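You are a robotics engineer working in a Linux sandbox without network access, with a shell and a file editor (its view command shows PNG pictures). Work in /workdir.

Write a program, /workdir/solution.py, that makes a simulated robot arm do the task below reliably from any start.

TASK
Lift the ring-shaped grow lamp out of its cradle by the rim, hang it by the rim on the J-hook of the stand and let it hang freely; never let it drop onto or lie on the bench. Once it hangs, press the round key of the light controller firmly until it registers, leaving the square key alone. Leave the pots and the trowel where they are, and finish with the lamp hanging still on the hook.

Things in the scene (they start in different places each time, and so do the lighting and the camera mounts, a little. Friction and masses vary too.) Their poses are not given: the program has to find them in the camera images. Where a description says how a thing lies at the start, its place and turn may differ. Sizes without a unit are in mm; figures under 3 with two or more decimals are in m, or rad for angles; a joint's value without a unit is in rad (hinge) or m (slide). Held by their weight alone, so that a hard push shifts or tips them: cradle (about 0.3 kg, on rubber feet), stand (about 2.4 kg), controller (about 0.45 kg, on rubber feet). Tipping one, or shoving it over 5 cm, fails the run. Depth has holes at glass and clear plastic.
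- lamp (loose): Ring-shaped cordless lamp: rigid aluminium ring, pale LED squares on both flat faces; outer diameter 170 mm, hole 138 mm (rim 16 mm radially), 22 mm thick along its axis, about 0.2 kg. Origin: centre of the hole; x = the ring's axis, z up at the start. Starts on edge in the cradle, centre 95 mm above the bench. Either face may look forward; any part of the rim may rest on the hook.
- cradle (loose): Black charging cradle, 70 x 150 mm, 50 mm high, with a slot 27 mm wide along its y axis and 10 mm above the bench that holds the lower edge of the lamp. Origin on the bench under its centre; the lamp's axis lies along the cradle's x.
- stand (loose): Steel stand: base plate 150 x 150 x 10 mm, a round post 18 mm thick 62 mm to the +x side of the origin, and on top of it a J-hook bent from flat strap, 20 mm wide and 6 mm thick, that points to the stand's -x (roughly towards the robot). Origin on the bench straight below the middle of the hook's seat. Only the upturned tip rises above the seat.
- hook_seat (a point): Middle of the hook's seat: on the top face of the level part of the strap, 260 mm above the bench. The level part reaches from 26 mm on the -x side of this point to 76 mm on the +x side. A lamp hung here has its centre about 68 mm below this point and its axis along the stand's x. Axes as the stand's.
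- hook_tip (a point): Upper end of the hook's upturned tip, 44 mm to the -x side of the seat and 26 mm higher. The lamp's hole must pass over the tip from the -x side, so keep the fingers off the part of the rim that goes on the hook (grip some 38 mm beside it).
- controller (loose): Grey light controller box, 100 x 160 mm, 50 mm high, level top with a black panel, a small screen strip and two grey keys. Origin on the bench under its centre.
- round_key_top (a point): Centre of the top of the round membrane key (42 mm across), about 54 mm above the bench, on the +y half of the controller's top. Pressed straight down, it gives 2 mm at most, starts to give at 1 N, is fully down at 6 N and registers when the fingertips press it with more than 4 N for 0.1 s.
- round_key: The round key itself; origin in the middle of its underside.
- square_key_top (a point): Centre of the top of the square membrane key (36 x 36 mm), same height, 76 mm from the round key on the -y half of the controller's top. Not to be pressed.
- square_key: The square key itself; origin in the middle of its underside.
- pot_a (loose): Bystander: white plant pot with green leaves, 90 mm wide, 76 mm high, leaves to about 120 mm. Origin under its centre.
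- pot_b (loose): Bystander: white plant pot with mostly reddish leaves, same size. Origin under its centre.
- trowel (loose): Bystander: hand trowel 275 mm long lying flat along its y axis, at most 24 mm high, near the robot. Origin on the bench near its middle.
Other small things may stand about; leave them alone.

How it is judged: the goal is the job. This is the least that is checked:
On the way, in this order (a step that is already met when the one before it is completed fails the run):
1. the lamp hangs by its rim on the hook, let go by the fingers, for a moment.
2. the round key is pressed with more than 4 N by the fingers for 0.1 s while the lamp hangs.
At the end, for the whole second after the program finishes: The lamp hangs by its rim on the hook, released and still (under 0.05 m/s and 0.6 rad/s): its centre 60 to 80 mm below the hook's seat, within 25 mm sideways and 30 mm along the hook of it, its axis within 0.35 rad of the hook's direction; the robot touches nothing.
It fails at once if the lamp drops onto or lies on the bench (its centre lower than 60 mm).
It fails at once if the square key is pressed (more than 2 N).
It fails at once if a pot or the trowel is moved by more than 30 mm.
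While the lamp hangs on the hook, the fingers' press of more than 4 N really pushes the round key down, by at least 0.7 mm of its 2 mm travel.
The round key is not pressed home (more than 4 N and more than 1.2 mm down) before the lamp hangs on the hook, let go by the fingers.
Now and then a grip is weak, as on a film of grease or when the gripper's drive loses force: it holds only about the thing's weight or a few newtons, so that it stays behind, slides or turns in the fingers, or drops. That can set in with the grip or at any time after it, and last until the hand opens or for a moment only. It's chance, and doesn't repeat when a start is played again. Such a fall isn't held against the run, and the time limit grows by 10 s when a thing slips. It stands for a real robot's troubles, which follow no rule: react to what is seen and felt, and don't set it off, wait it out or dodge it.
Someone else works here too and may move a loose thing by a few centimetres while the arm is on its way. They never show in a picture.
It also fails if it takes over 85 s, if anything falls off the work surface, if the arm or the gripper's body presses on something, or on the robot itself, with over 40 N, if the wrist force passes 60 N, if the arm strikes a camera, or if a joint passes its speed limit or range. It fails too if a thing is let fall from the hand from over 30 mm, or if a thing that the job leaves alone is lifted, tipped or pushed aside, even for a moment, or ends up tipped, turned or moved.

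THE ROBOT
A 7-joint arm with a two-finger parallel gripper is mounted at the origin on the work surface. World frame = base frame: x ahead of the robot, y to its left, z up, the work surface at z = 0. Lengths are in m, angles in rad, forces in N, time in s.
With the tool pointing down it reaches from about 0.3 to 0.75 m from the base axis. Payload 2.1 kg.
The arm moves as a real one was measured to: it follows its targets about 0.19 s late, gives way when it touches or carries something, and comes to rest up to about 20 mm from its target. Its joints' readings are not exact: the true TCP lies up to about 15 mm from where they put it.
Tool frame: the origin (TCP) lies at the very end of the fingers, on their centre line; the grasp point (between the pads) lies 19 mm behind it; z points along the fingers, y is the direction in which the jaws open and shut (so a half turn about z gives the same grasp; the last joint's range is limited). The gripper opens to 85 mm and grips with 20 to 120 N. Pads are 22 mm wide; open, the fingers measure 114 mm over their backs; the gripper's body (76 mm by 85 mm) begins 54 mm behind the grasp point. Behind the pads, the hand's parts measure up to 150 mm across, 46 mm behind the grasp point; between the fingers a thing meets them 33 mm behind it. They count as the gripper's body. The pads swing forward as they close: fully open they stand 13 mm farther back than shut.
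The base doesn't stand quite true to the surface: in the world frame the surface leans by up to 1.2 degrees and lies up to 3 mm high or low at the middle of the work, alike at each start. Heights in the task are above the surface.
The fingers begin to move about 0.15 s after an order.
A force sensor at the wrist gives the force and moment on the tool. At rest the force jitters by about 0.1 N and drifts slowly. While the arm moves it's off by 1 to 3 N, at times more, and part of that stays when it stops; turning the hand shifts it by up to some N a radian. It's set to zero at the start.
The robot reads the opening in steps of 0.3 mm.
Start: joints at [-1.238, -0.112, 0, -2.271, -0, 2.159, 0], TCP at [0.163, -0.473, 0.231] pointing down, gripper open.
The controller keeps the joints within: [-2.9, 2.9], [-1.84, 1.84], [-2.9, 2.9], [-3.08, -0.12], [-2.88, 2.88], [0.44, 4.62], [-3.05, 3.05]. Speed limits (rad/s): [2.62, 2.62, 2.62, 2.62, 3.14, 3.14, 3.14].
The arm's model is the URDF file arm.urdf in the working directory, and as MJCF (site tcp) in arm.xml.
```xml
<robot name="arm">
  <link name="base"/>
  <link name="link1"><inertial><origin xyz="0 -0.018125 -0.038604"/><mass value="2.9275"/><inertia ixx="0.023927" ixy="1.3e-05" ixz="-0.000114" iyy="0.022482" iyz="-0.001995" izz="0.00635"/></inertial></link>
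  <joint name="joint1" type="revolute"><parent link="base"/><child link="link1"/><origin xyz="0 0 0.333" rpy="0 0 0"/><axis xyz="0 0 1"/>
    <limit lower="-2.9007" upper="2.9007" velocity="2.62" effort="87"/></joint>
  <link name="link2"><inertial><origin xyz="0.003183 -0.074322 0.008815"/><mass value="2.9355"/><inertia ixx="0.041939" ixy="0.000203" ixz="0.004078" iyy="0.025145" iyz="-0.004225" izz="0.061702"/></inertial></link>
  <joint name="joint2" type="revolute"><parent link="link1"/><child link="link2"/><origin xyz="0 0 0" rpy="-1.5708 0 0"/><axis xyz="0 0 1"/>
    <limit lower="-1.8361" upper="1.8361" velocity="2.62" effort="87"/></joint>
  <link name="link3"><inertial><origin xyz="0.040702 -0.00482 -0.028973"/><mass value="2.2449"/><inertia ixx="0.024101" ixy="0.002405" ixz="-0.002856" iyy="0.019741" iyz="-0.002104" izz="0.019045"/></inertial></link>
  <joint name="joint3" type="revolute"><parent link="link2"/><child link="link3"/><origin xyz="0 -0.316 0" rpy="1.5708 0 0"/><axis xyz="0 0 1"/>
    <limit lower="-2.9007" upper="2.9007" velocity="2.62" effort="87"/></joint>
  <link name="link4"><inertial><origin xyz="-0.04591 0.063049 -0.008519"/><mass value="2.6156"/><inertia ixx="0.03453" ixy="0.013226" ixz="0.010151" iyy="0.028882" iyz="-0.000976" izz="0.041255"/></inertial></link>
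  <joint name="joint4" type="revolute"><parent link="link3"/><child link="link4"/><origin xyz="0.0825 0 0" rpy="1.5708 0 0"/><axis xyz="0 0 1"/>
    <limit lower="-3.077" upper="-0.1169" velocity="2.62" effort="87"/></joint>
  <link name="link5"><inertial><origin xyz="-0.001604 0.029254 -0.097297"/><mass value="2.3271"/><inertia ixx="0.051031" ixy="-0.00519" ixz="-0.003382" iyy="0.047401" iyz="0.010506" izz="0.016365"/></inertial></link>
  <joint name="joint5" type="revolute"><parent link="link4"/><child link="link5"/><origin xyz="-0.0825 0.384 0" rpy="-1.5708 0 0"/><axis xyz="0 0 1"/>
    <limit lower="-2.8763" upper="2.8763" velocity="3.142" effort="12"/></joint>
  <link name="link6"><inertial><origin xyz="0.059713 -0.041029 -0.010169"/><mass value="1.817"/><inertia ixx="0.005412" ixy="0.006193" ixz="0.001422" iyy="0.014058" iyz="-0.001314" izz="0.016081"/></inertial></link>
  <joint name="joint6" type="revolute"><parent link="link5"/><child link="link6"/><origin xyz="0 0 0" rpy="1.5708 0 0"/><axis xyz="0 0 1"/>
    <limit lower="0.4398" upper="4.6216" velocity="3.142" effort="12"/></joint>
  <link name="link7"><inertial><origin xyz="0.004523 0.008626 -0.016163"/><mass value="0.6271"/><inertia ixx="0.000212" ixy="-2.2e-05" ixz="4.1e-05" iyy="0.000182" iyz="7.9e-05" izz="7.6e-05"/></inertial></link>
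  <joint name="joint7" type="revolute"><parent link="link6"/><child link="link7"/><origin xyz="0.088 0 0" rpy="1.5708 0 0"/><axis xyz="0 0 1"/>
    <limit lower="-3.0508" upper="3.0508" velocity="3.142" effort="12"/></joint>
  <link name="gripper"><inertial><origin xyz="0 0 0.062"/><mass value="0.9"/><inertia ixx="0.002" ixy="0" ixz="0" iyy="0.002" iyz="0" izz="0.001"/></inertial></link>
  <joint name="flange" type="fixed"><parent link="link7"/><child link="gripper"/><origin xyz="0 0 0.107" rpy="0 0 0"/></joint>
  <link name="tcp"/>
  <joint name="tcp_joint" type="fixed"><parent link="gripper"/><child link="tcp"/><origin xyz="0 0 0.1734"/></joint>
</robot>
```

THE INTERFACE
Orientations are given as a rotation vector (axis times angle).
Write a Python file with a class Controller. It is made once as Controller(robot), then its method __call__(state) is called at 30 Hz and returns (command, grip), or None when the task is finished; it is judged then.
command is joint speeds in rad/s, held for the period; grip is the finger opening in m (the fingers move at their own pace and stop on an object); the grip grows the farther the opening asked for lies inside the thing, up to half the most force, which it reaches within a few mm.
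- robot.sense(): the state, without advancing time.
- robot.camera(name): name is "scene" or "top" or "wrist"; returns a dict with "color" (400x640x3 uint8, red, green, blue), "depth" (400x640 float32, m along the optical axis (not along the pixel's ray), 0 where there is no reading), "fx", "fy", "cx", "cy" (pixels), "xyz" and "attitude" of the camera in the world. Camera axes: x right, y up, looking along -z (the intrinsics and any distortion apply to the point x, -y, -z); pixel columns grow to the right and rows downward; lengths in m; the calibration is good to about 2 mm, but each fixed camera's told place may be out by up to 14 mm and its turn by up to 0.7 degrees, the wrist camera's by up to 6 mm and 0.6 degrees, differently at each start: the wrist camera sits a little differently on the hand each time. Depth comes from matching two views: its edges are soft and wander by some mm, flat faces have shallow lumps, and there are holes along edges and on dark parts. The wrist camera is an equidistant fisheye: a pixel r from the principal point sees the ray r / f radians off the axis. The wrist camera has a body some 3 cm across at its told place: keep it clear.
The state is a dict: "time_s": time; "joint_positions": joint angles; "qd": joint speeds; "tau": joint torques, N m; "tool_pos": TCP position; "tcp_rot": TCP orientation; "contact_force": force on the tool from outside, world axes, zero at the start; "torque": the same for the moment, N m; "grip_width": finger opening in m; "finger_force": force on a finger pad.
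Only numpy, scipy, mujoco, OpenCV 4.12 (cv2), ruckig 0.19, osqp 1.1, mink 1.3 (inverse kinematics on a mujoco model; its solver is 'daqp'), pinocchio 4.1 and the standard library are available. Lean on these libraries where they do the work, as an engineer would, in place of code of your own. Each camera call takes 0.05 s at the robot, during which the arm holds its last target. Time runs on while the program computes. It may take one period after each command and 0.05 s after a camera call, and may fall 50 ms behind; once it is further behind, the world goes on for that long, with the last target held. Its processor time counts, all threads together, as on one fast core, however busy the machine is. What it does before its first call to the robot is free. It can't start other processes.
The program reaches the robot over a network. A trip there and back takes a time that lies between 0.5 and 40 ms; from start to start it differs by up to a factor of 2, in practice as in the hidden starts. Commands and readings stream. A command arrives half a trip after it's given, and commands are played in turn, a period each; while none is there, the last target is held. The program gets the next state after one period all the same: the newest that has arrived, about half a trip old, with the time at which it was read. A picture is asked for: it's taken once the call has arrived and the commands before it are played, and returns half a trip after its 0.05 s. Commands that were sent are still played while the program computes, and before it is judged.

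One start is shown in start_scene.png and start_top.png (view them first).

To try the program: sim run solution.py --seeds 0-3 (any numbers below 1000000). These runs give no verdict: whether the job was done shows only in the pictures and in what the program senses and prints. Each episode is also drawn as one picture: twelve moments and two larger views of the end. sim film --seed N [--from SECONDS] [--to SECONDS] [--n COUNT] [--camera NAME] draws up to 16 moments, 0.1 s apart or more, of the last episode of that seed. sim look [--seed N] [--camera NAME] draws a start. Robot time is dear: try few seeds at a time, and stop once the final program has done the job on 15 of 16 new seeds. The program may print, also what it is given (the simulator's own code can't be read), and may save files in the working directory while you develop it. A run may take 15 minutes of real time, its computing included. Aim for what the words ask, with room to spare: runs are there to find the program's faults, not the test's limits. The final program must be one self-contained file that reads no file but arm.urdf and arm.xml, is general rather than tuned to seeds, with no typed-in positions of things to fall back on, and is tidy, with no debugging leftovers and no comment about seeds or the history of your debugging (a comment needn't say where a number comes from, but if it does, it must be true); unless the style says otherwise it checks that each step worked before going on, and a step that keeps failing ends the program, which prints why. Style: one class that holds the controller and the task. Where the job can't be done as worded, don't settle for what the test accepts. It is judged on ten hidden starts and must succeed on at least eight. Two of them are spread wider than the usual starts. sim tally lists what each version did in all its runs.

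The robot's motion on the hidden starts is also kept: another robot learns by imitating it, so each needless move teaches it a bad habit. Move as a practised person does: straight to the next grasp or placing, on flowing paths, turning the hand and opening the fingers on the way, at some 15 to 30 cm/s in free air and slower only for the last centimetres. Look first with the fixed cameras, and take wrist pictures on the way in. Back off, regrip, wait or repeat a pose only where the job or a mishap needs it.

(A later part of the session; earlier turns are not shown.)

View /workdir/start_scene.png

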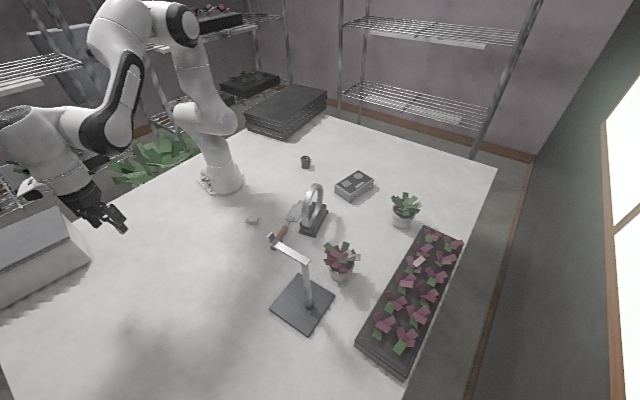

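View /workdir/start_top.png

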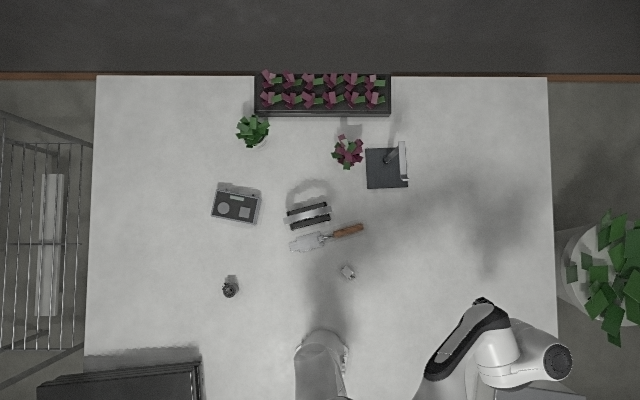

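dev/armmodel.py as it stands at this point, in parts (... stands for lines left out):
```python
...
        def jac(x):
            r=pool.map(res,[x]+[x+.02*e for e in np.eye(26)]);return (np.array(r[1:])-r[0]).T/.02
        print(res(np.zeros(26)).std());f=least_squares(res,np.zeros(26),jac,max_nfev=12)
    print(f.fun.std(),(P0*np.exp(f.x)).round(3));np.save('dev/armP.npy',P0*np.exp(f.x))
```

```bash
cd /workdir; cat > solution.py <<'E'
"""Hang the ring lamp on the stand's hook, then press the controller's round key.

The top camera gives a first place for each thing; wrist pictures taken on the way in refine it.
The lamp is pinched at its top, where its weight does not twist it in the fingers, and is rolled
about its axis while it goes over the hook, which brings the fingers beside the strap. A lamp that
slips away is looked for and picked up again, from the bench if need be.

Poses are 4x4 matrices in the world frame, lengths are in m. The task is a generator that yields
once per control period.
"""
from collections import deque
from types import SimpleNamespace

import cv2
import mink
import mujoco
import numpy as np
import ruckig
from scipy.optimize import least_squares
from scipy.spatial import cKDTree
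from scipy.spatial.transform import Rotation

# The lamp's frame has x along its axis and z towards the part of the rim that is gripped.
RIM_RADIUS, RIM_HALF_WIDTH, LAMP_HALF_THICKNESS = 0.077, 0.008, 0.011
# The hook's frame is at the seat, with x towards the post.
SEAT_HEIGHT, HANG_DEPTH = 0.260, 0.068
HOOK_FRONT, HOOK_BACK, POST_X = -0.043, 0.076, 0.062
# The key's frame is at the round key's top, which lies at KEY_X, KEY_Y on the controller.
KEY_HEIGHT, KEY_RADIUS, KEY_X, KEY_Y = 0.054, 0.021, -0.012, 0.038

FULL_OPENING, PAD_HALF_WIDTH = 0.085, 0.011
PAD_SEEN_TO = -0.019           # tool z at which the depth picture of an open pad ends
# Spheres (x, y, z, radius) in the tool frame: fingers, knuckles, body, camera, wrist.
HAND = np.array([[0, 0.028, -0.02, 0.018], [0, -0.028, -0.02, 0.018],
                 [0, 0.038, -0.055, 0.022], [0, -0.038, -0.055, 0.022],
                 [0, 0.048, -0.095, 0.024], [0, -0.048, -0.095, 0.024], [0, 0, -0.115, 0.045],
                 [-0.071, 0, -0.143, 0.028], [0, 0, -0.19, 0.055], [0, 0, -0.27, 0.06]])
HANG_ROLL = 0.65               # of a lamp gripped on edge; puts the pads 47 mm beside the seat
LYING_PITCH, LYING_ROLL = 0.7, 1.9     # of the hand on a lying lamp, and of that lamp at the hook

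DT = 1 / 30
LAG = 0.2                      # by which the arm trails its reference, s
TRIM_GAIN = 3.0                # of the integrator that removes sag and friction errors, 1/s
FAST, NEAR, CREEP = 0.26, 0.14, 0.035
ACCELERATION, JERK = 0.6, 4.0
LOOK_PERIOD = 0.5
MARGIN = 0.045                 # kept between the hand or lamp and the things that they pass
BUMP_FORCE, SEAT_FORCE, KEY_FORCE, FIRM_GRIP = 9.0, 3.0, 7.0, 15.0
ATTEMPTS = 4
DOWN = np.diag([1.0, -1.0, -1.0])


def unit(v):
    return v / np.linalg.norm(v)


def shift(x=0.0, y=0.0, z=0.0):
    pose = np.eye(4)
    pose[:3, 3] = x, y, z
    return pose


def turn(x=0.0, y=0.0, z=0.0):
    pose = np.eye(4)
    pose[:3, :3] = Rotation.from_rotvec([x, y, z]).as_matrix()
    return pose


def frame(origin, x, z):
    """The pose at origin with the given z axis and its x axis as near to x as can be."""
    z = unit(z)
    y = unit(np.cross(z, x))
    pose = shift(*origin)
    pose[:3, :3] = np.column_stack([np.cross(y, z), y, z])
    return pose


def ring_frame(centre, axis, towards):
    """The pose at centre with the given x axis and its z axis as near to towards as can be."""
    return frame(centre, axis, towards - axis * (towards @ axis))


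def apply(pose, points):
    return points @ pose[:3, :3].T + pose[:3, 3]


def local(pose, points):
    return (points - pose[:3, 3]) @ pose[:3, :3]


def apart(a, b):
    return np.linalg.norm(a[:3, 3] - b[:3, 3])


def to_coords(pose):
    """Position, tilt from straight down (two numbers) and yaw, within half a turn of the arm's."""
    rot = pose[:3, :3] @ DOWN
    tilt = np.cross([0, 0, 1], rot[:, 2])
    tilt /= np.sinc(np.arccos(np.clip(rot[2, 2], -1, 1)) / np.pi)
    x = Rotation.from_rotvec(-tilt).apply(rot[:, 0])
    azimuth = np.arctan2(pose[1, 3], pose[0, 3])
    yaw = azimuth + (np.arctan2(x[1], x[0]) - azimuth + np.pi) % (2 * np.pi) - np.pi
    return np.r_[pose[:3, 3], tilt[:2], yaw]


def to_rotation(coords):
    tilt = Rotation.from_rotvec(coords[..., 3:] * [1, 1, 0])
    return (tilt * Rotation.from_rotvec(coords[..., 3:] * [0, 0, 1])).as_matrix() @ DOWN


def ring_points(count):
    angle = np.linspace(0, 2 * np.pi, count, endpoint=False)
    return RIM_RADIUS * np.column_stack([0 * angle, np.sin(angle), np.cos(angle)])


def ring_distance(points, centre, axis):
    """Signed distance of points from the lamp's surface, and their offset along its axis."""
    offset = points - centre
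    along = offset @ axis
    radius = np.sqrt(np.maximum((offset ** 2).sum(-1) - along ** 2, 0))
    a, b = abs(radius - RIM_RADIUS) - RIM_HALF_WIDTH, abs(along) - LAMP_HALF_THICKNESS
    return np.hypot(np.maximum(a, 0), np.maximum(b, 0)) + np.minimum(np.maximum(a, b), 0), along


def thin(points, count):
    return points[::max(1, len(points) // count)]


def voxels(points, size):
    """One of the points from each occupied cube of this size."""
    cubes = np.round(points / size).astype(np.int64) @ [1, 1 << 16, 1 << 32]
    return points[np.unique(cubes, return_index=True)[1]]


def fit_ring(points, guess, reach, noise):
    """Fit the lamp to the points within reach of the guess: its pose and the share of it seen."""
    pose = guess
    for gate in (reach, 3 * noise):
        near = points[ring_distance(points, pose[:3, 3], pose[:3, 0])[0] < gate]
        if len(near) < 30:
            return guess, 0.0

        def placed(p, pose=pose):
            return pose[:3, 3] + p[:3], unit(pose[:3, 0] + pose[:3, 1:3] @ p[3:] / RIM_RADIUS)

        def residual(p, sample=thin(near, 250)):
            distance, along = ring_distance(sample, *placed(p))
            return np.r_[distance, 0.08 * along, 0.1 * p]

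        fit = least_squares(residual, np.zeros(5), loss='soft_l1', f_scale=noise, x_scale=0.01,
                            ftol=1e-3, max_nfev=10)
        pose = ring_frame(*placed(fit.x), guess[:3, 2])
    distance = abs(ring_distance(points, pose[:3, 3], pose[:3, 0])[0])
    rim = local(pose, points[distance < 2 * noise])
    if len(rim) < 0.6 * (distance < 0.01).sum():
        return guess, 0.0
    sectors = np.histogram(np.arctan2(rim[:, 1], rim[:, 2]), 24, (-np.pi, np.pi))[0]
    return pose, np.mean(sectors > 3)


def ring_guesses(points, count):
    """The circles of the lamp's size, through three of the points, that pass most of the others."""
    if len(points) < 30:
        return []
    rng = np.random.default_rng(0)
    a, b, c = points[rng.integers(len(points), size=(3, 20000))]
    b, c = b - a, c - a
    normal = np.cross(b, c)
    area = (normal ** 2).sum(1, keepdims=True) + 1e-12
    offset = np.cross((b * b).sum(1)[:, None] * c - (c * c).sum(1)[:, None] * b, normal) / (2 * area)
    right = (abs(np.linalg.norm(offset, axis=1) - RIM_RADIUS) < 0.008) & (area[:, 0] > 0.003 ** 2)
    rings = list(zip((a + offset)[right], (normal / np.sqrt(area))[right]))[:300]
    rings.sort(key=lambda ring: -(ring_distance(points, *ring)[0] < 0.002).sum())
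    return [ring_frame(centre, axis, rng.normal(size=3)) for centre, axis in rings[:count]]


def blobs(view, mask, least):
    """The points of each connected patch of the mask, the largest first."""
    _, labels, stats, _ = cv2.connectedComponentsWithStats((mask & view.valid).astype(np.uint8))
    areas = stats[1:, cv2.CC_STAT_AREA]
    return [view.points[labels == i + 1] for i in np.argsort(-areas)[:6] if areas[i] >= least]


def outline(points):
    """Centre, long direction, length and width of the rectangle round points seen from above."""
    centre, size, angle = cv2.minAreaRect(points[:, :2].astype(np.float32))
    angle = np.radians(angle + 90 * (size[1] > size[0]))
    return np.array(centre), np.array([np.cos(angle), np.sin(angle), 0]), max(size), min(size)


class Controller:
    def __init__(self, robot):
        cv2.setNumThreads(1)
        self.robot = robot
        self.state = self.now = self.tool = None

        model = mujoco.MjModel.from_xml_path('arm.xml')
        self.arm, self.trial_arm = mink.Configuration(model), mink.Configuration(model)
        self.tcp_task = mink.FrameTask('tcp', 'site', 1.0, 0.2, lm_damping=0.01)
        self.elbow_task = mink.PostureTask(model, cost=[0, 0, 0.02, 0, 0, 0, 0])
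        self.elbow_task.set_target(np.zeros(7))
        self.joint_range = model.jnt_range.copy()
        self.limits = [mink.ConfigurationLimit(model, min_distance_from_limits=0.1),
                       mink.VelocityLimit(model, {f'joint{i}': 1.7 for i in range(1, 8)})]
        self.planner, self.motion = ruckig.Ruckig(6), ruckig.InputParameter(6)
        self.trajectory = ruckig.Trajectory(6)
        self.motion.max_acceleration = [ACCELERATION] * 3 + [2.0, 2.0, 3.0]
        self.motion.max_jerk = [JERK] * 3 + [14.0, 14.0, 20.0]
        self.pace = 1                  # periods by which the reference advances in this one
        self.target = None             # the joint target that the commands add up to
        self.trim, self.trimming = np.zeros(7), True
        self.history, self.forces = deque(maxlen=20), deque(maxlen=8)
        self.grip = FULL_OPENING

        self.rays = {}
        self.mount = None              # pose of the tool in the wrist camera's told frame
        self.mount_error = np.zeros(3)
        self.looked = -np.inf
        self.up = None                 # the bench's normal
        self.hook = self.lamp = self.key = None
        self.key_seen = -np.inf        # when the wrist camera last saw the key
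        self.scenery = None            # (x, y, height) of what stood on the bench, but the lamp
        self.clutter = None            # points on the things about that the hand has to miss
        self.hold = None               # pose of the tool in the lamp's frame
        self.rolls = ()                # the rolls at which the lamp can be hung from this hold
        self.lying = self.carrying = self.hung = False
        self.steps = self.task()

    def __call__(self, state):
        self.state, self.now = state, state['time_s']
        self.tool = shift(*state['tool_pos']) @ turn(*state['tcp_rot'])
        self.forces.append(np.array(state['contact_force']))
        try:
            next(self.steps)
        except StopIteration:
            print('Done: the round key was pressed and the lamp hangs still on the hook.')
            return None
        except RuntimeError as reason:
            print(f'Stopped: {reason}.')
            return None
        return self.joint_speeds(), self.grip

    # ------------------------------------------------------------------ the task

    def task(self):
        self.arm.update(np.array(self.state['joint_positions']))
        self.target = self.arm.q.copy()
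        self.motion.current_position = to_coords(self.tool)
        self.aim(self.tool, FAST)
        self.survey()
        for _ in range(ATTEMPTS):
            if (yield from self.pick_lamp()):
                yield from self.hang_lamp()
            if not self.hung:
                yield from self.find_lamp_again()
            if self.hung:
                break
        else:
            raise RuntimeError('the lamp could not be hung on the hook')
        for _ in range(ATTEMPTS):
            if (yield from self.press_key()):
                break
        else:
            raise RuntimeError('the round key could not be pressed')
        yield from self.confirm_lamp()

    def pick_lamp(self):
        """Grip the lamp and lift it clear; whether it is then in the fingers."""
        self.choose_hold()
        self.grip = 0.05 if self.lying else FULL_OPENING

        def grasp():
            return self.lamp @ self.hold

        def above():
            return shift(*0.1 * self.up) @ grasp()

        yield from self.transit(above, self.see_lamp)
        if not (yield from self.approach(grasp, above, self.see_lamp, early=0.1)):
            print('The way to the lamp was blocked.')
            return False
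        if not (yield from self.close_on_rim()):
            print('The fingers did not close firmly on the rim.')
            return False
        self.carrying = True
        lifted = shift(*(0.26 if self.lying else 0.15) * self.up) @ grasp()
        yield from self.go(lambda: lifted, 0.2, until=self.lamp_lost, flow=True)
        return self.still_held()

    def close_on_rim(self):
        """Close the fingers, once more if the grip feels weak; whether they hold the rim."""
        for last_try in (False, True):
            self.grip = 0.0
            yield from self.wait(2.0, lambda: self.state['grip_width'] < 0.028)
            self.trimming = False
            yield from self.wait(0.5, lambda: self.state['finger_force'] > FIRM_GRIP)
            self.trimming = True
            on_rim = 0.01 < self.state['grip_width'] < 0.028
            if not on_rim or self.state['finger_force'] > FIRM_GRIP or last_try:
                return on_rim
            print('The grip is weak; gripping again.')
            self.grip = 0.05
            yield from self.wait(1.0, lambda: self.state['grip_width'] > 0.045)

    def hang_lamp(self):
        """Carry the lamp to the hook, seat it and let go; sets self.hung if it stays there."""
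        roll = self.choose_roll()

        def front():
            return self.at_hook(-0.115, 0.06, roll if self.lying else 0.0)

        def over_seat():
            return self.at_hook(0, 0.055, roll)

        yield from self.transit(front, self.see_lamp_and_hook)
        for _ in range(ATTEMPTS):
            if (yield from self.approach(over_seat, front, self.see_hook)):
                break
            if not self.still_held():
                return
            print('The lamp met something on its way over the hook.')
            yield from self.go(front, NEAR, until=self.lamp_lost)
            yield from self.glance(self.see_lamp_and_hook)
            yield from self.go(front, NEAR, until=self.lamp_lost)
        else:
            raise RuntimeError('the lamp did not go over the hook')

        for _ in range(ATTEMPTS):
            bumped = self.felt(2 * SEAT_FORCE)
            if not (yield from self.go(lambda: self.at_hook(0, 0.01, roll), 0.1, until=bumped,
                                       early=0.25)):
                yield from self.touch(lambda: self.at_hook(0, -0.02, roll), SEAT_FORCE)
            self.halt()
            if not self.still_held():
                return
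            self.see_lamp_and_hook(self.picture('wrist'))
            if self.on_seat(self.lamp, 0.012, 0.008):
                break
            print('The lamp is not on the seat; placing it again.')
            self.trimming = True
            raised = shift(*0.03 * self.up) @ self.tool
            yield from self.go(lambda: raised, NEAR, flow=True)
            roll = self.choose_roll()
            yield from self.go(over_seat, NEAR, until=self.lamp_lost, early=0.2)
        else:
            raise RuntimeError('the lamp could not be seated on the hook')
        yield from self.let_go(flow=True)
        yield from self.glance(self.see_hanging_lamp)

    def let_go(self, flow):
        """Open the fingers and draw them up and back, off the rim."""
        self.grip, self.carrying = max(self.grip, 0.05), False
        yield from self.wait(1.0, lambda: self.state['grip_width'] > 0.03)
        self.trimming = True
        clear = shift(*0.055 * self.up) @ self.tool @ shift(z=-0.055)
        yield from self.go(lambda: clear, 0.2, flow=flow)

    def find_lamp_again(self):
        """After a mishap, get the hand clear and find where the lamp has come to rest."""
        self.carrying = False
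        self.brake()
        if apart(self.tool, self.hook) < 0.12 or self.tool[2, 3] < 0.22:
            yield from self.let_go(flow=False)
        self.grip, before = FULL_OPENING, None
        for look in range(24):
            yield from self.wait(0.3)
            found = None
            for name in ('wrist', 'top', 'scene'):
                view = self.picture(name)
                found = self.search_lamp(view)
                if found is not None:
                    break
            if found is not None and before is not None and apart(found, before) < 0.005:
                break
            if found is None and look % 4 == 3:
                yield from self.move_aside()
            before = found
        else:
            raise RuntimeError('the lamp is nowhere to be seen at rest')
        self.lamp = found
        self.lying = abs(found[:3, 0] @ view.up) > 0.6
        self.hung = self.on_seat(found, 0.03, 0.02 if view.wrist else 0.035)
        if not self.lying:
            self.lamp = ring_frame(found[:3, 3], found[:3, 0], view.up)
        self.note_clutter(view)

    def move_aside(self):
        """Rise and draw in, for a wider wrist view and to uncover the bench."""
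        side = unit(self.tool[:3, 3] * [1, 1, 0])
        yaw = self.motion.current_position[5]
        lookout = frame(0.36 * side + [0, 0, 0.42], [np.cos(yaw), np.sin(yaw), 0], -self.up)
        yield from self.transit(lambda: lookout, None)
        yield from self.go(lambda: lookout, FAST)

    def press_key(self):
        """Press the round key with the shut fingers and rise again; whether it went home."""
        direction = self.choose_press_direction()

        def over(height):
            return shift(*height * self.up) @ frame(self.key[:3, 3], direction, -self.up)

        self.grip = 0.0
        yield from self.transit(lambda: over(0.12), self.see_key)
        clear = yield from self.approach(lambda: over(0.007), lambda: over(0.12), self.see_key,
                                         early=0.25)
        pressed = False
        if clear and self.now - self.key_seen < 3 * LOOK_PERIOD:
            rest = np.mean(self.forces, axis=0)
            if (yield from self.touch(lambda: over(-0.035), KEY_FORCE)):
                pressed = yield from self.hold_press(rest)
        tip = self.tool[:3, 3]
        self.trimming = False
        risen = shift(*0.07 * self.up) @ self.tool
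        yield from self.go(lambda: risen, 0.2)
        self.trimming = True
        self.see_key(self.picture('wrist'))
        x, y, z = local(self.key, tip)
        if pressed and np.hypot(x, y) < 0.75 * KEY_RADIUS and abs(z) < 0.012:
            return True
        print('The round key was not pressed home.')
        if self.now > self.key_seen:
            self.see_key(self.picture('scene'))
        return False

    def hold_press(self, rest):
        """Keep the key down for a quarter of a second, leaning on if the force falls short."""
        firm = 0
        for _ in range(45):
            force = (self.forces[-1] - rest) @ self.up
            firm = firm + 1 if force > KEY_FORCE else 0
            if firm * DT > 0.25:
                return True
            if force < KEY_FORCE + 1:
                self.motion.target_position = np.array(self.motion.target_position) \
                    - np.r_[0.0004 * self.up, 0, 0, 0]
            yield
        return False

    def confirm_lamp(self):
        """Watch the lamp through a fixed camera until it is seen to hang still."""
        hanging = self.hook @ shift(z=-HANG_DEPTH)
        names, centres = deque(['scene', 'top']), deque(maxlen=3)
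        for _ in range(60):
            view = self.picture(names[0])
            lamp, share = self.fit_lamp(view, hanging, 0.035, lowest=0.13)
            if share > 0.2 and self.on_seat(lamp, 0.04, 0.035, along=0.05):
                centres.append(lamp[:3, 3])
                if len(centres) == 3 and np.ptp(centres, axis=0).max() < 0.004:
                    return
            else:
                names.rotate()
                centres.clear()
            yield from self.wait(0.12)
        raise RuntimeError('the lamp was not seen to hang still at the end')

    # ------------------------------------------------------------------ checks

    def lamp_lost(self):
        return self.carrying and self.state['grip_width'] < 0.01

    def still_held(self):
        if self.lamp_lost():
            print('The lamp slipped out of the fingers.')
            self.carrying = False
        return self.carrying

    def on_seat(self, lamp, sideways, high, along=0.028):
        x, y, z = local(self.hook, lamp[:3, 3])
        return (abs(x) < along and abs(y) < sideways and abs(z + HANG_DEPTH) < high
                and abs(lamp[:3, 0] @ self.hook[:3, 0]) > np.cos(0.33))

    def push(self, rest):
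        return (self.forces[-1] + self.forces[-2]) / 2 - rest

    def felt(self, force):
        """A test for a push of this size that is not there now, or for losing the lamp."""
        rest = np.mean(self.forces, axis=0)
        return lambda: np.linalg.norm(self.push(rest)) > force or self.lamp_lost()

    # ------------------------------------------------------------------ choices

    def at_hook(self, x, rise, roll):
        """The tool's pose that holds the lamp this far along and above where it will hang."""
        return self.hook @ shift(x, 0, rise - HANG_DEPTH) @ turn(x=roll) @ self.hold

    def choose_hold(self):
        """Choose how to grip the lamp so that picking and hanging suit the arm and leave room."""
        if self.lamp[:3, 0] @ (-self.up if self.lying else self.hook[:3, 0]) < 0:
            self.lamp = self.lamp @ turn(z=np.pi)
        if self.lying:
            # One finger goes into the hole. The hand leans along the rim, camera uppermost, so
            # that it still points downwards when it has stood the lamp up.
            cos, sin = np.cos(LYING_PITCH), np.sin(LYING_PITCH)
            options = [(self.lamp @ turn(x=angle),
                        frame([0, -0.005 * side, RIM_RADIUS], [sin, side * cos, 0],
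                              [cos, -side * sin, 0]), (side * LYING_ROLL,))
                       for angle in np.arange(12) * np.pi / 6 for side in (1, -1)]
        else:
            options = [(self.lamp, frame([0, 0, RIM_RADIUS - 0.022], [0, side, 0], [0, 0, -1]),
                        (HANG_ROLL, -HANG_ROLL)) for side in (1, -1)]
        things, costs = self.obstacles(), []
        for self.lamp, self.hold, self.rolls in options:
            grasp = self.lamp @ self.hold
            descent = to_coords(grasp) + np.outer([0, 0.05, 0.1], [0, 0, 1, 0, 0, 0])
            cramped = max(0, 0.015 - self.room(descent, things).min())
            low = max(0, (self.lamp - grasp)[:3, 3] @ self.up) if self.lying else 0
            costs.append(400 * cramped + 100 * low
                         + min(self.hang_cost(roll, grasp) for roll in self.rolls))
        self.lamp, self.hold, self.rolls = options[np.argmin(costs)]

    def choose_roll(self):
        return min(self.rolls, key=self.hang_cost)

    def hang_cost(self, roll, *before):
        """The effort of hanging the lamp at this roll; less if the camera can see the seat."""
        seated = self.at_hook(0, 0.05, roll)
        seat_hidden = local(seated, self.hook[:3, 3] + 0.05 * self.up)[0] > 0
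        front = self.at_hook(-0.115, 0.06, roll if self.lying else 0.0)
        return self.effort([*before, front, seated]) + 0.4 * seat_hidden

    def choose_press_direction(self):
        """The direction of the tool's x axis that needs the least turn and leaves room."""
        things, start = self.obstacles(), self.motion.current_position[5]

        def cost(direction):
            coords = to_coords(frame(self.key[:3, 3], direction, -self.up))
            descent = coords + np.outer([0, 0.05, 0.1], [0, 0, 1, 0, 0, 0])
            wrist_turn = abs(coords[5] - np.arctan2(coords[1], coords[0]))
            return (abs(coords[5] - start) + 10 * max(0, wrist_turn - 2.5)
                    + 60 * max(0, 0.03 - self.room(descent, things).min()))

        angles = start + np.linspace(-np.pi, np.pi, 16, endpoint=False)
        return min((np.array([np.cos(a), np.sin(a), 0]) for a in angles), key=cost)

    def effort(self, poses):
        """Joint travel through the poses, plus penalties for missing them or nearing a limit."""
        arm = self.trial_arm
        arm.update(self.arm.q)
        coords, cost = np.array(self.motion.current_position), 0.0
        for pose in poses:
            start, goal = arm.q.copy(), to_coords(pose)
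            for share in (0.25, 0.5, 0.75, 1, 1, 1):
                self.reach(arm, coords + share * (goal - coords), 1.0)
            coords = goal
            spare = np.minimum(arm.q - self.joint_range[:, 0], self.joint_range[:, 1] - arm.q)
            cost += (np.linalg.norm((arm.q - start) * [1, 1, 1, 1, 1, 1, 0.5])
                     + 100 * np.linalg.norm(self.tcp_task.compute_error(arm))
                     + 10 * np.maximum(0.35 - spare, 0).sum() + 5 * max(0, arm.q[3] + 1.0))
        return cost

    def obstacles(self):
        """A search tree of points on the stand, the hanging lamp and the clutter."""
        post = np.linspace([POST_X, 0, -SEAT_HEIGHT], [POST_X, 0, -0.01], 14)
        strap = np.linspace([-0.03, 0, 0], [HOOK_BACK, 0, 0], 7)
        parts = [post, strap, [[HOOK_FRONT, 0, 0.02]]]
        if self.hung:
            parts.append(ring_points(24) - [0, 0, HANG_DEPTH])
        return cKDTree(np.vstack([apply(self.hook, np.vstack(parts)), self.clutter]))

    def room(self, path, things):
        """The gap between the things and the hand, with its load, at each point of the path."""
        spheres = HAND
        if self.carrying:
            rim = local(self.hold, ring_points(16))
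            spheres = np.vstack([HAND, np.column_stack([rim, np.full(len(rim), 0.014)])])
        centres = np.einsum('nij,sj->nsi', to_rotation(path), spheres[:, :3]) + path[:, None, :3]
        distance = things.query(centres, distance_upper_bound=0.12)[0]
        return (np.minimum(distance, 0.12) - spheres[:, 3] - 0.01).min(axis=1)

    def detour(self, goal):
        """The via point of the shortest clear way to the goal, or None if the straight one is."""
        things = self.obstacles()
        start, end = np.array(self.motion.current_position), to_coords(goal)
        start += 0.25 * np.array(self.motion.current_velocity)
        share = np.linspace(0, 1, 12)[:, None]
        first, last = np.minimum(self.room(np.array([start, end]), things) - 0.004, MARGIN)

        def shortfall(via):
            path = np.vstack([start + share * (via - start), via + share * (end - via)])
            wanted = np.minimum(first + 0.3 * np.linalg.norm((path - start)[:, :3], axis=1),
                                last + 0.3 * np.linalg.norm((path - end)[:, :3], axis=1))
            return (np.minimum(wanted, MARGIN) - self.room(path, things)).max()

        if shortfall((start + end) / 2) < 0.005:
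            return None
        back = -self.hook[:3, 0]
        vias = [start + part * (end - start) + np.r_[size * way, 0, 0, 0]
                for part in (0.15, 0.4, 0.6, 0.85) for size in (0.03, 0.06, 0.1, 0.15, 0.2)
                for way in (self.up, back, unit(self.up + back))]
        vias.sort(key=lambda via: sum(np.linalg.norm((via - point)[:3]) for point in (start, end)))
        shortfalls = []
        for via in vias:
            shortfalls.append(shortfall(via))
            if shortfalls[-1] < 0:
                break
        via = vias[np.argmin(shortfalls)]
        pose = shift(*via[:3])
        pose[:3, :3] = to_rotation(via)
        return pose

    # ------------------------------------------------------------------ moves

    def transit(self, goal, look):
        """Cross free air to the goal, round the stand if need be, looking when it comes near."""
        via = self.detour(goal())
        if via is not None:
            near = look if apart(via, goal()) < 0.2 else None
            yield from self.go(lambda: via, FAST, near, self.lamp_lost, flow=True)
        yield from self.go(goal, FAST, look, self.lamp_lost, flow=True)

    def approach(self, goal, standoff, look, early=0.4):
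        """Close in on the goal, by way of the standoff again if it jumps; False after a bump."""
        for _ in range(ATTEMPTS):
            first, bumped = goal(), self.felt(BUMP_FORCE)
            cut_short = yield from self.go(goal, NEAR, look, early=early,
                                           until=lambda: bumped() or apart(goal(), first) > 0.02)
            if not cut_short:
                return True
            if bumped():
                break
            yield from self.go(standoff, NEAR, look, self.lamp_lost, early=0.3)
        self.brake()
        return False

    def touch(self, goal, force):
        """Creep down towards the goal until something pushes back; whether something did."""
        rest = np.mean(self.forces, axis=0)

        def touching():
            push = self.push(rest) @ self.up
            self.trimming &= push < 1.5
            return push > force or self.lamp_lost()

        touched = yield from self.go(goal, CREEP, until=touching)
        self.halt()
        return touched

    def go(self, goal, speed, look=None, until=None, flow=False, early=0.0):
        """Head for goal(), which looking may change; True if until() cuts the move short.

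        The move hands over to the next one `early` seconds before it would end or, with flow,
        where it would have to start braking, so that the corner is rounded.
        """
        motion = self.motion
        while True:
            self.aim(goal(), speed)
            if until and until():
                return True
            left = np.array(motion.target_position) - motion.current_position
            pace = np.linalg.norm(motion.current_velocity[:3])
            braking = pace * (pace / ACCELERATION + ACCELERATION / JERK) / 2
            if self.trajectory.duration <= early or (
                    flow and np.linalg.norm(left[:3]) < braking + 0.008
                    and np.linalg.norm(left[3:]) < 0.45):
                return False
            if look and 0.3 < self.trajectory.duration < 1.6 \
                    and self.now - self.looked > LOOK_PERIOD:
                yield from self.glance(look)
            else:
                yield

    def glance(self, look):
        """Take a wrist picture. The target is held meanwhile, so run ahead before and after."""
        self.pace = 2
        yield
        look(self.picture('wrist'))
        self.looked, self.pace = self.now, 2

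    def wait(self, seconds, until=None):
        end = self.now + seconds
        while self.now < end and not (until and until()):
            yield

    def aim(self, pose, speed):
        goal = to_coords(pose)
        way = abs(goal - self.motion.current_position)[:3] + 1e-6
        self.motion.target_position = goal
        self.motion.max_velocity = [speed * unit(way).max()] * 3 + [0.8, 0.8, 1.3]
        self.planner.calculate(self.motion, self.trajectory)

    def brake(self):
        """Bring the reference to rest in a short way."""
        self.motion.target_position = (np.array(self.motion.current_position)
                                       + 0.1 * np.array(self.motion.current_velocity))
        self.motion.current_velocity = 0.5 * np.array(self.motion.current_velocity)

    def halt(self):
        self.motion.current_velocity = self.motion.current_acceleration = [0.0] * 6
        self.motion.target_position = self.motion.current_position

    def reach(self, arm, coords, seconds):
        rotation = mink.SO3.from_matrix(to_rotation(coords))
        self.tcp_task.set_target(mink.SE3.from_rotation_and_translation(rotation, coords[:3]))
        speeds = mink.solve_ik(arm, [self.tcp_task, self.elbow_task], seconds, 'daqp',
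                               damping=1e-4, limits=self.limits)
        arm.integrate_inplace(speeds, seconds)

    def joint_speeds(self):
        """Advance the reference and return the speeds that take the arm's target to it."""
        motion, step = self.motion, self.pace * DT
        self.planner.calculate(motion, self.trajectory)
        motion.current_position, motion.current_velocity, motion.current_acceleration = \
            self.trajectory.at_time(min(step, self.trajectory.duration))
        self.history.append(np.r_[self.now, self.arm.q])
        for _ in range(2):
            self.reach(self.arm, np.array(motion.current_position), step / 2)
        if self.trimming:
            # The lag is only roughly known, so the error counts for less the faster the arm goes.
            past = np.array(self.history).T
            due = np.array([np.interp(self.now - LAG, past[0], joint) for joint in past[1:]])
            gain = TRIM_GAIN / (1 + (np.linalg.norm(self.state['qd']) / 0.5) ** 2)
            self.trim += gain * DT * (due - self.state['joint_positions'])
            self.trim = np.clip(self.trim, -0.06, 0.06)
        speeds = np.clip((self.arm.q + self.trim - self.target) / DT, -2.4, 2.4)
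        self.target += speeds * DT
        self.pace = 1
        return speeds

    # ------------------------------------------------------------------ seeing

    def picture(self, name):
        """A picture as a grid of world points, with their heights above the bench."""
        shot = self.robot.camera(name)
        wrist, depth = name == 'wrist', shot['depth']
        step = 2 if wrist else 1
        if name not in self.rays:
            row, column = np.mgrid[:depth.shape[0]:step, :depth.shape[1]:step]
            x, y = (column - shot['cx']) / shot['fx'], (shot['cy'] - row) / shot['fy']
            angle = np.hypot(x, y) + 1e-9
            stretch = np.tan(angle) / angle if wrist else 1.0
            self.rays[name] = np.dstack([x * stretch, y * stretch, -np.ones_like(x)])
        view = SimpleNamespace(shot=shot, wrist=wrist, noise=0.0015 if wrist else 0.003,
                               camera=shift(*shot['xyz']) @ turn(*shot['attitude']),
                               tool=self.tool)
        valid = depth > 0
        if wrist:
            kernel = np.ones((3, 3), np.uint8)
            nearest = cv2.erode(np.where(valid, depth, np.float32(np.inf)), kernel)
            valid &= cv2.dilate(depth, kernel) - nearest < 0.04 * depth
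            if self.mount is None:
                self.mount = np.linalg.inv(view.camera) @ self.tool
            view.tool = view.camera @ self.mount
            view.camera[:3, 3] -= view.tool[:3, :3] @ self.mount_error
        view.valid = valid[::step, ::step]
        view.points = apply(view.camera, self.rays[name] * depth[::step, ::step, None])
        x, y, z = np.moveaxis(local(view.tool, view.points), -1, 0)
        view.hand = view.valid & (abs(x) < 0.022 - 0.15 * z) & (abs(y) < 0.085) & (z < 0.006)
        view.valid &= ~view.hand

        sample = view.points[::4, ::4][view.valid[::4, ::4]]
        sample = sample[(abs(sample[:, 0] - 0.48) < 0.35) & (abs(sample[:, 1]) < 0.65)]
        terms = np.column_stack([sample[:, :2], np.ones(len(sample))])
        view.bench = np.zeros(3)
        for gate in (0.035, 0.015, 4 * view.noise, 2 * view.noise):
            flat = abs(sample[:, 2] - terms @ view.bench) < gate
            if flat.sum() > 50:
                view.bench = np.linalg.lstsq(terms[flat], sample[flat, 2], rcond=None)[0]
        view.up = unit(np.r_[-view.bench[:2], 1])
        view.height = view.points @ np.r_[-view.bench[:2], 1] - view.bench[2]
        return view

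    def survey(self):
        """Find the things with the fixed cameras."""
        self.calibrate_wrist()
        for name in ('top', 'top', 'scene'):
            view = self.picture(name)
            x, y = view.points[..., 0], view.points[..., 1]
            if self.scenery is None:
                raised = view.valid & (view.height > 0.009) & (view.height < 0.3)
                raised &= (abs(x - 0.45) < 0.5) & (abs(y) < 0.8)
                self.scenery = voxels(np.dstack([x, y, view.height])[raised], 0.01)
            view.valid &= (x > 0.22) & (np.hypot(x, y) < 0.9)
            self.up = view.up
            looks = {'hook': self.see_hook, 'lamp': self.see_lamp, 'key': self.see_key}
            for thing, look in looks.items():
                if getattr(self, thing) is None:
                    look(view)
            missing = [thing for thing in looks if getattr(self, thing) is None]
            if not missing:
                break
        else:
            raise RuntimeError(f"the fixed cameras do not show the {' or the '.join(missing)}")
        from_lamp = np.linalg.norm(self.scenery[:, :2] - self.lamp[:2, 3], axis=1)
        self.scenery = self.scenery[(from_lamp > 0.1) | (self.scenery[:, 2] < 0.055)]
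        self.note_clutter(view)

    def calibrate_wrist(self):
        """Measure the error in the wrist camera's told place from where it sees the open pads."""
        view = self.picture('wrist')
        points = local(view.tool, view.points[view.hand])
        points = points[(abs(points[:, 0]) < 0.025) & (abs(points[:, 2] + 0.032) < 0.014)]
        pads = [points[abs(points[:, 1] - side * FULL_OPENING / 2) < 0.009] for side in (1, -1)]
        if min(map(len, pads)) < 20:
            return
        self.mount_error[0] = np.mean([np.percentile(p[:, 0], 5) for p in pads]) + PAD_HALF_WIDTH
        self.mount_error[1] = np.mean([np.median(p[:, 1]) for p in pads])
        x, y, z = (local(view.tool, view.points[view.hand]) - self.mount_error).T
        faces = (abs(x) < 0.01) & (abs(abs(y) - FULL_OPENING / 2) < 0.002) & (z > -0.05)
        if faces.sum() > 50:
            self.mount_error[2] = np.percentile(z[faces], 98) - PAD_SEEN_TO

    def note_clutter(self, view):
        """Keep the points of things, but the lamp, that stand high enough to be in the way."""
        lowest = 0.012 if self.lying else 0.07
        mask = view.valid & (view.height > lowest) & (view.height < 0.14)
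        points = voxels(view.points[mask], 0.012)
        points = points[ring_distance(points, self.lamp[:3, 3], self.lamp[:3, 0])[0] > 0.012]
        if not self.lying:
            points = points[np.linalg.norm(points - self.lamp[:3, 3], axis=1) > 0.11]
        tall = self.scenery[(self.scenery[:, 2] > 0.07) & (self.scenery[:, 2] < 0.14)]
        self.clutter = np.vstack([points, tall[np.linalg.norm(
            tall[:, :2] - self.hook[:2, 3], axis=1) > 0.1]])

    @staticmethod
    def fit_lamp(view, guess, reach, lowest):
        points = view.points[view.valid & (view.height > lowest)]
        points = points[np.linalg.norm(points - guess[:3, 3], axis=1) < 0.1 + reach]
        return fit_ring(points, guess, reach, view.noise)

    def see_lamp(self, view):
        """Place the lamp that is to be picked up."""
        if self.lying:
            lamp, share = self.fit_lamp(view, self.lamp, 0.025, lowest=0.008)
            if share > 0.35:
                self.lamp, self.up = lamp, view.up
            return
        lamp = self.standing_lamp(view)
        if lamp is not None:
            flipped = self.lamp is not None and lamp[:3, 0] @ self.lamp[:3, 0] < 0
            self.lamp, self.up = lamp @ turn(z=np.pi * flipped), view.up

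    def standing_lamp(self, view):
        """The lamp if it stands on edge, found by the arc of its top."""
        for arc in blobs(view, abs(view.height - 0.168) < 0.026, 60):
            centre, along, length, width = outline(arc)
            if 0.08 < length < 0.18 and width < 0.05:
                centre = np.r_[centre, np.percentile(arc[:, 2], 90) - RIM_RADIUS - RIM_HALF_WIDTH]
                guess = ring_frame(centre, unit(np.cross(along, view.up)), view.up)
                lamp, share = self.fit_lamp(view, guess, 0.015, lowest=0.06)
                if share > 0.2:
                    return ring_frame(lamp[:3, 3], lamp[:3, 0], view.up)
        return None

    def search_lamp(self, view):
        """The lamp wherever it is: on the hook, on edge, or among points that were not there."""
        lamp, share = self.fit_lamp(view, self.hook @ shift(z=-HANG_DEPTH), 0.03, lowest=0.13)
        if share > 0.2:
            return lamp
        lamp = self.standing_lamp(view)
        if lamp is not None:
            return lamp
        x, y = view.points[..., 0], view.points[..., 1]
        mask = view.valid & (view.height > 0.012) & (view.height < 0.19)
        mask &= (x > 0) & (abs(np.hypot(x, y) - 0.52) < 0.36)
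        points = view.points[mask]
        squashed = [1, 1, 2.5]
        old = cKDTree(self.scenery * squashed).query(
            np.column_stack([points[:, :2], view.height[mask]]) * squashed,
            distance_upper_bound=0.022)[0] < 1
        fits = [self.fit_lamp(view, guess, 0.012, lowest=0.008)
                for guess in ring_guesses(thin(voxels(points[~old], 0.006), 1000), 3)]
        lamp, share = max(fits, key=lambda fit: fit[1], default=(None, 0))
        return lamp if share > 0.55 else None

    def see_lamp_and_hook(self, view):
        """Measure how the lamp sits in the fingers, then where the hook is."""
        points = local(view.tool, view.points[view.valid])
        lamp = np.linalg.inv(self.hold)
        near = local(lamp, points)
        points = points[(abs(near[:, 0]) < 0.03) & (np.linalg.norm(near, axis=1) < 0.15)]
        pinch = np.array([0, 0, -0.015])
        for angle in (0, 0.3, -0.3, 0.6, -0.6):
            guess = shift(*pinch) @ turn(y=angle) @ shift(*-pinch) @ lamp
            found, share = fit_ring(points, guess, 0.015, view.noise)
            if share > 0.15:
                centre, axis = found[:3, 3], (found if self.lying else lamp)[:3, 0]
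                self.hold = np.linalg.inv(ring_frame(centre, axis, pinch - centre))
                break
        self.lamp = view.tool @ np.linalg.inv(self.hold)
        self.see_hook(view)

    def see_hanging_lamp(self, view):
        lamp, share = self.fit_lamp(view, self.lamp, 0.012, lowest=0.09)
        self.hung = share > 0.15 and self.on_seat(lamp, 0.025, 0.014)

    def see_hook(self, view):
        """Place the hook's seat from a view that shows both ends of the strap."""
        mask = view.valid & (abs(view.height - SEAT_HEIGHT - 0.012) < 0.018 + view.noise)
        if view.wrist:
            mask &= np.linalg.norm(view.points - self.hook[:3, 3], axis=-1) < 0.15
            lamp = view.tool @ np.linalg.inv(self.hold)
            mask[mask] = ring_distance(view.points[mask], lamp[:3, 3], lamp[:3, 0])[0] > 0.007
        patches = blobs(view, mask, 25)
        if view.wrist:
            patches = [np.vstack(patches[:count]) for count in range(len(patches), 0, -1)]
        for strap in patches:
            centre, along, length, width = outline(strap)
            if (abs(length - HOOK_BACK + HOOK_FRONT) > 0.005 + 4 * view.noise
                    or not 0.012 < width < 0.022 + 5 * view.noise):
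                continue
            if along[:2] @ (unit(centre) + [1, 0]) < 0:
                along = -along
            pose = frame(np.r_[centre, strap[0, 2]], along, view.up)
            x, y, z = local(pose, strap).T
            slope, middle = np.polyfit(x, y, 1)
            seat = (x.min() + x.max() - HOOK_FRONT - HOOK_BACK) / 2
            self.hook = pose @ shift(y=middle) @ turn(z=slope) \
                @ shift(seat, 0, np.median(z[x > seat - 0.02]))
            self.up = view.up
            return

    def see_key(self, view):
        """Place the round key by matching the panel's pattern on a box of the controller's size."""
        mask = abs(view.height - KEY_HEIGHT + 0.002) < 0.003 + 2 * view.noise
        places = []
        if self.key is not None:
            mask &= np.linalg.norm(view.points - self.key[:3, 3], axis=-1) < 0.22
            places.append(((self.key @ shift(-KEY_X, -KEY_Y))[:2, 3], self.key[:3, 0]))
        for top in blobs(view, mask, 300):
            centre, along, length, width = outline(top)
            if 0.12 < length < 0.19 and 0.085 < width < 0.125:
                places += [(centre, side * np.cross(along, view.up)) for side in (1, -1)]
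        cell, search = 0.002, 22
        y, x = np.mgrid[-36:37, -21:22] * cell
        pattern = np.float32((np.hypot(x - KEY_X, y - KEY_Y) < KEY_RADIUS)
                             | (np.maximum(abs(x - KEY_X), abs(y + KEY_Y)) < 0.018)
                             | ((abs(x - 0.033) < 0.006) & (abs(y) < 0.025)))
        y, x = np.mgrid[-36 - search:37 + search, -21 - search:22 + search] * cell
        shot, best = view.shot, 0.55
        grey = np.float32(cv2.cvtColor(shot['color'], cv2.COLOR_RGB2GRAY))
        for centre, across in places:
            pose = frame(np.r_[centre, view.bench @ np.r_[centre, 1] + KEY_HEIGHT], across, view.up)
            u, v, w = np.moveaxis(local(view.camera, apply(pose, np.dstack([x, y, 0 * x]))), -1, 0)
            off_axis = np.hypot(u, v) + 1e-9
            scale = np.arctan2(off_axis, -w) / off_axis if view.wrist else -1 / w
            panel = cv2.remap(grey, np.float32(shot['cx'] + shot['fx'] * u * scale),
                              np.float32(shot['cy'] - shot['fy'] * v * scale), cv2.INTER_LINEAR)
            match = cv2.matchTemplate(panel, pattern, cv2.TM_CCOEFF_NORMED)
            _, score, _, (column, row) = cv2.minMaxLoc(match)
            if score > best:
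                best, self.up = score, view.up
                self.key = pose @ shift((column - search) * cell + KEY_X,
                                        (row - search) * cell + KEY_Y)
                if view.wrist:
                    self.key_seen = self.now
E
cat > dev/sur.py <<'E'
"""Motion-only surrogate: fitted arm model, perception replaced by truth plus errors."""
import sys,numpy as np,mujoco,io,contextlib,time
sys.path.insert(0,'.')
import solution as S
from solution import shift,turn,apply,local
from armmodel import Arm
from types import SimpleNamespace as NS
from scipy.spatial.transform import Rotation as R
from scipy.spatial import cKDTree
np.set_printoptions(precision=3,suppress=True,linewidth=190)
P=np.load('dev/armP.npy');Q0=np.array([-1.238,-.109,0,-2.271,0,2.159,0]);UP=np.array([0,0,1.])
def layout(rng):
    while True:
        pol=lambda r0,r1,a:(lambda r,t:np.array([r*np.cos(t),r*np.sin(t)]))(rng.uniform(r0,r1),rng.uniform(-a,a))
        l,s,k=pol(.42,.68,.9),pol(.5,.73,.72),pol(.42,.69,.72)
        if min(np.linalg.norm(l-s),np.linalg.norm(l-k),np.linalg.norm(s-k))>.21: break
    return (shift(*l,.095)@turn(z=rng.uniform(-.9,.9)),shift(*s,.26)@turn(z=rng.uniform(-.5,.5)),shift(*k,.054)@turn(z=rng.uniform(-.7,.7))@shift(-.012,.038))
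STAND=np.vstack([np.linspace([.062,0,-.26],[.062,0,-.01],30)]+[np.linspace(a,b,n) for y in(-.01,0,.01) for a,b,n in(([-.025,y,0],[.076,y,0],22),([-.025,y,0],[-.043,y,.026],7))])
def handpts(w):
    o=[]
    for s in(1,-1):
        for x in(-.011,.011):
            o+=[np.linspace([x,s*w/2,0],[x,s*w/2,-.05],8),np.linspace([x,s*(w/2+.012),-.005],[x,s*(w/2+.014),-.05],8),np.linspace([x,s*(w/2+.025),-.052],[x,s*.066,-.1],8)]
    a=np.arange(12)*np.pi/6
    o+=[np.c_[r*np.cos(a),r*np.sin(a),z+0*a] for r,z in((.03,-.075),(.042,-.1),(.042,-.14),(.045,-.2),(.05,-.28))]
    o+=[np.c_[.02*np.cos(a)-.071,.02*np.sin(a),-.143+0*a]]
    return np.vstack(o)
def run(seed,lying=False,move=None):
    rng=np.random.default_rng(seed);lamp,hook,key=layout(rng)
    if lying: lamp=shift(*lamp[:2,3],.011)@turn(z=rng.uniform(0,6))@turn(y=np.pi/2)
    W=NS(lamp=lamp,hook=hook,key=key,t=0,held=None,w=.085,hung=False,moved=False);arm=Arm(P,Q0);hist=[Q0.copy()];gh=[.085];F=np.zeros(3);W.F=F
    def tool():
        T=np.eye(4);T[:3,:3]=arm.d.site_xmat[0].reshape(3,3);T[:3,3]=arm.d.site_xpos[0];return T
    def adv(v,g,dt):
        for _ in range(round(dt/arm.H)):
            hist.append(hist[-1]+v*arm.H);gh.append(g);T=tool();f=np.zeros(3)
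            gg=gh[max(0,len(gh)-36)];W.w+=np.clip(gg-W.w,-.14*arm.H,.14*arm.H)
            if not W.hung and W.w<=.022:
                W.w=.022
                if W.held is None: W.held=np.linalg.inv(T)@W.lamp;W.gerr=local(T,(c.lamp@c.hold)[:3,3])
            if W.held is not None:
                W.lamp=T@W.held;x,y,z=local(W.hook,W.lamp[:3,3]);f[2]=-2
                if abs(x)<.03 and abs(y)<.03 and z<-.068:
                    f[2]+=3000*(-.068-z)
                    if not hasattr(W,'vh'): W.vh=(arm.J@arm.d.qvel)[2]
                if W.w>.023: W.held=None;W.hung=True;W.herr=np.array([x,y,z+.068])
            x,y,z=local(W.key,T[:3,3])
            if np.hypot(x,y)<.03 and z<0:
                f[2]+=-z*3000;W.kerr=np.array([x,y]);W.kf=max(getattr(W,'kf',0),f[2])
                if not hasattr(W,'vk'): W.vk=(arm.J@arm.d.qvel)[2]
            arm.f=W.F=f;arm.step(hist[max(0,len(hist)-1-int(arm.delay/arm.H))]);W.t+=arm.H
    nz=lambda s:shift(*rng.normal(0,s,3))
    class C(S.Controller):
        def picture(s,n): adv(np.zeros(7),s.grip,.075);W.n=getattr(W,'n',0)+1;return NS(tool=tool(),wrist=True,up=UP)
        def survey(s): s.up=UP;e=shift(*rng.normal(0,[.008,.012,.006]));s.lamp,s.hook,s.key=e@W.lamp,e@W.hook,e@W.key;s.clutter=np.zeros((0,3));s.lying=lying
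        def see_lamp(s,v):
            L=nz(.001)@W.lamp;s.lamp=S.ring_frame(L[:3,3],L[:3,0]*np.sign(L[:3,0]@s.lamp[:3,0]),s.lamp[:3,2])
        def see_hook(s,v):
            if S.apart(v.tool,W.hook)<.2: s.hook=nz(.001)@W.hook
        def see_lamp_and_hook(s,v):
            l=np.linalg.inv(s.hold);s.hold=np.linalg.inv(S.ring_frame(W.held[:3,3],l[:3,0],[0,0,-.015]-W.held[:3,3]));s.lamp=v.tool@np.linalg.inv(s.hold);s.see_hook(v)
        def see_hanging_lamp(s,v): s.hung=True
        def see_key(s,v): s.key=nz(.001)@W.key;s.key_seen=s.now
        def confirm_lamp(s): yield
    c=C(None);log=[];out=io.StringIO()
    with contextlib.redirect_stdout(out):
      while W.t<60:
        T=tool()
        if move and not W.moved and S.apart(T,getattr(W,move[0]))<move[1] and (move[0]!='hook' or W.held is not None) and (move[0]!='key' or W.hung):
            a=rng.uniform(0,6.3);setattr(W,move[0],shift(.04*np.cos(a),.04*np.sin(a))@getattr(W,move[0]));W.moved=True
        v=np.linalg.norm(arm.J[:3]@arm.d.qvel)
        st=dict(time_s=W.t,joint_positions=arm.d.qpos.copy(),qd=arm.d.qvel.copy(),tool_pos=T[:3,3],tcp_rot=R.from_matrix(T[:3,:3]).as_rotvec(),contact_force=W.F+rng.normal(0,.1+min(1,v*10),3),grip_width=W.w,finger_force=60.*(W.held is not None))
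        t0=time.process_time();r=c(st);cpu=time.process_time()-t0
        if r is None: break
        g=c.steps;ph=[]
        while g is not None and g.gi_frame is not None: ph.append(g.gi_code.co_name);g=g.gi_yieldfrom
        H=apply(T,handpts(W.w));SP=apply(W.hook,STAND);dl=S.ring_distance(H,W.lamp[:3,3],W.lamp[:3,0])[0].min()
        log.append(dict(t=W.t,x=T[:3,3],v=v,q=arm.d.qpos.copy(),qd=arm.d.qvel.copy(),ph=ph,cpu=cpu,hs=cKDTree(SP).query(H)[0].min(),ls=S.ring_distance(SP,W.lamp[:3,3],W.lamp[:3,0])[0].min(),hl=dl,lamp=W.lamp[:3,3],ik=np.linalg.norm(c.arm.data.site_xpos[0]-c.motion.current_position[:3]),low=min(H[:,2].min()+.05*(T[2,3]<.1),arm.d.xpos[5,2]-.07)))
        adv(r[0],r[1],1/30)
    G=lambda k,f=lambda l:True:np.array([l[k] for l in log if f(l)] or [9])
    q=G('q');rg=arm.m.jnt_range;free=lambda l:'transit' in l['ph'] or 'approach' in l['ph']
    g=lambda n,d=1:np.atleast_1d(getattr(W,n,np.full(d,9)))*1000
    res=dict(seed=seed,T=W.t,n=W.n,hs=G('hs').min()*1e3,ls=G('ls',free).min()*1e3,hl=G('hl',lambda l:'transit' in l['ph'] and 'hang_lamp' not in l['ph'] and not ('press_key' in l['ph'] and S.np.linalg.norm(l['x']-l['lamp'])<.1)).min()*1e3,lim=np.minimum(q-rg[:,0],rg[:,1]-q).min(),qd=abs(G('qd')).max(),ik=G('ik').max()*1e3,g=np.linalg.norm(g('gerr')),h=np.linalg.norm(g('herr')),k=np.linalg.norm(g('kerr')),kf=g('kf')[0]/1e3,vh=-g('vh')[0],vk=-g('vk')[0],vmax=G('v').max(),low=G('low').min()*1e3,cpu=G('cpu')[1:].max()*1e3,cpu0=G('cpu')[0])
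    return res,out.getvalue(),log
def job(a): return run(*a)[:2]
if __name__=='__main__':
    from multiprocessing import Pool
    n=int(sys.argv[1]);ly=len(sys.argv)>2 and sys.argv[2]=='1';mv=(sys.argv[3],float(sys.argv[4])) if len(sys.argv)>3 else None
    rs=Pool(4).map(job,[(i,ly,mv) for i in range(n)])
    for r,o in rs:
        if not o.startswith('Done'): print(r['seed'],o.replace('\n',' | ')[:200])
    for k in list(rs[0][0])[1:]:
        v=np.array([r[k] for r,_ in rs]);print('%5s'%k,np.percentile(v,[0,5,50,95,100]),'argmin',v.argsort()[:3],'argmax',v.argsort()[::-1][:3])
E
export OMP_NUM_THREADS=1; time python dev/sur.py 120; python dev/off.py
```

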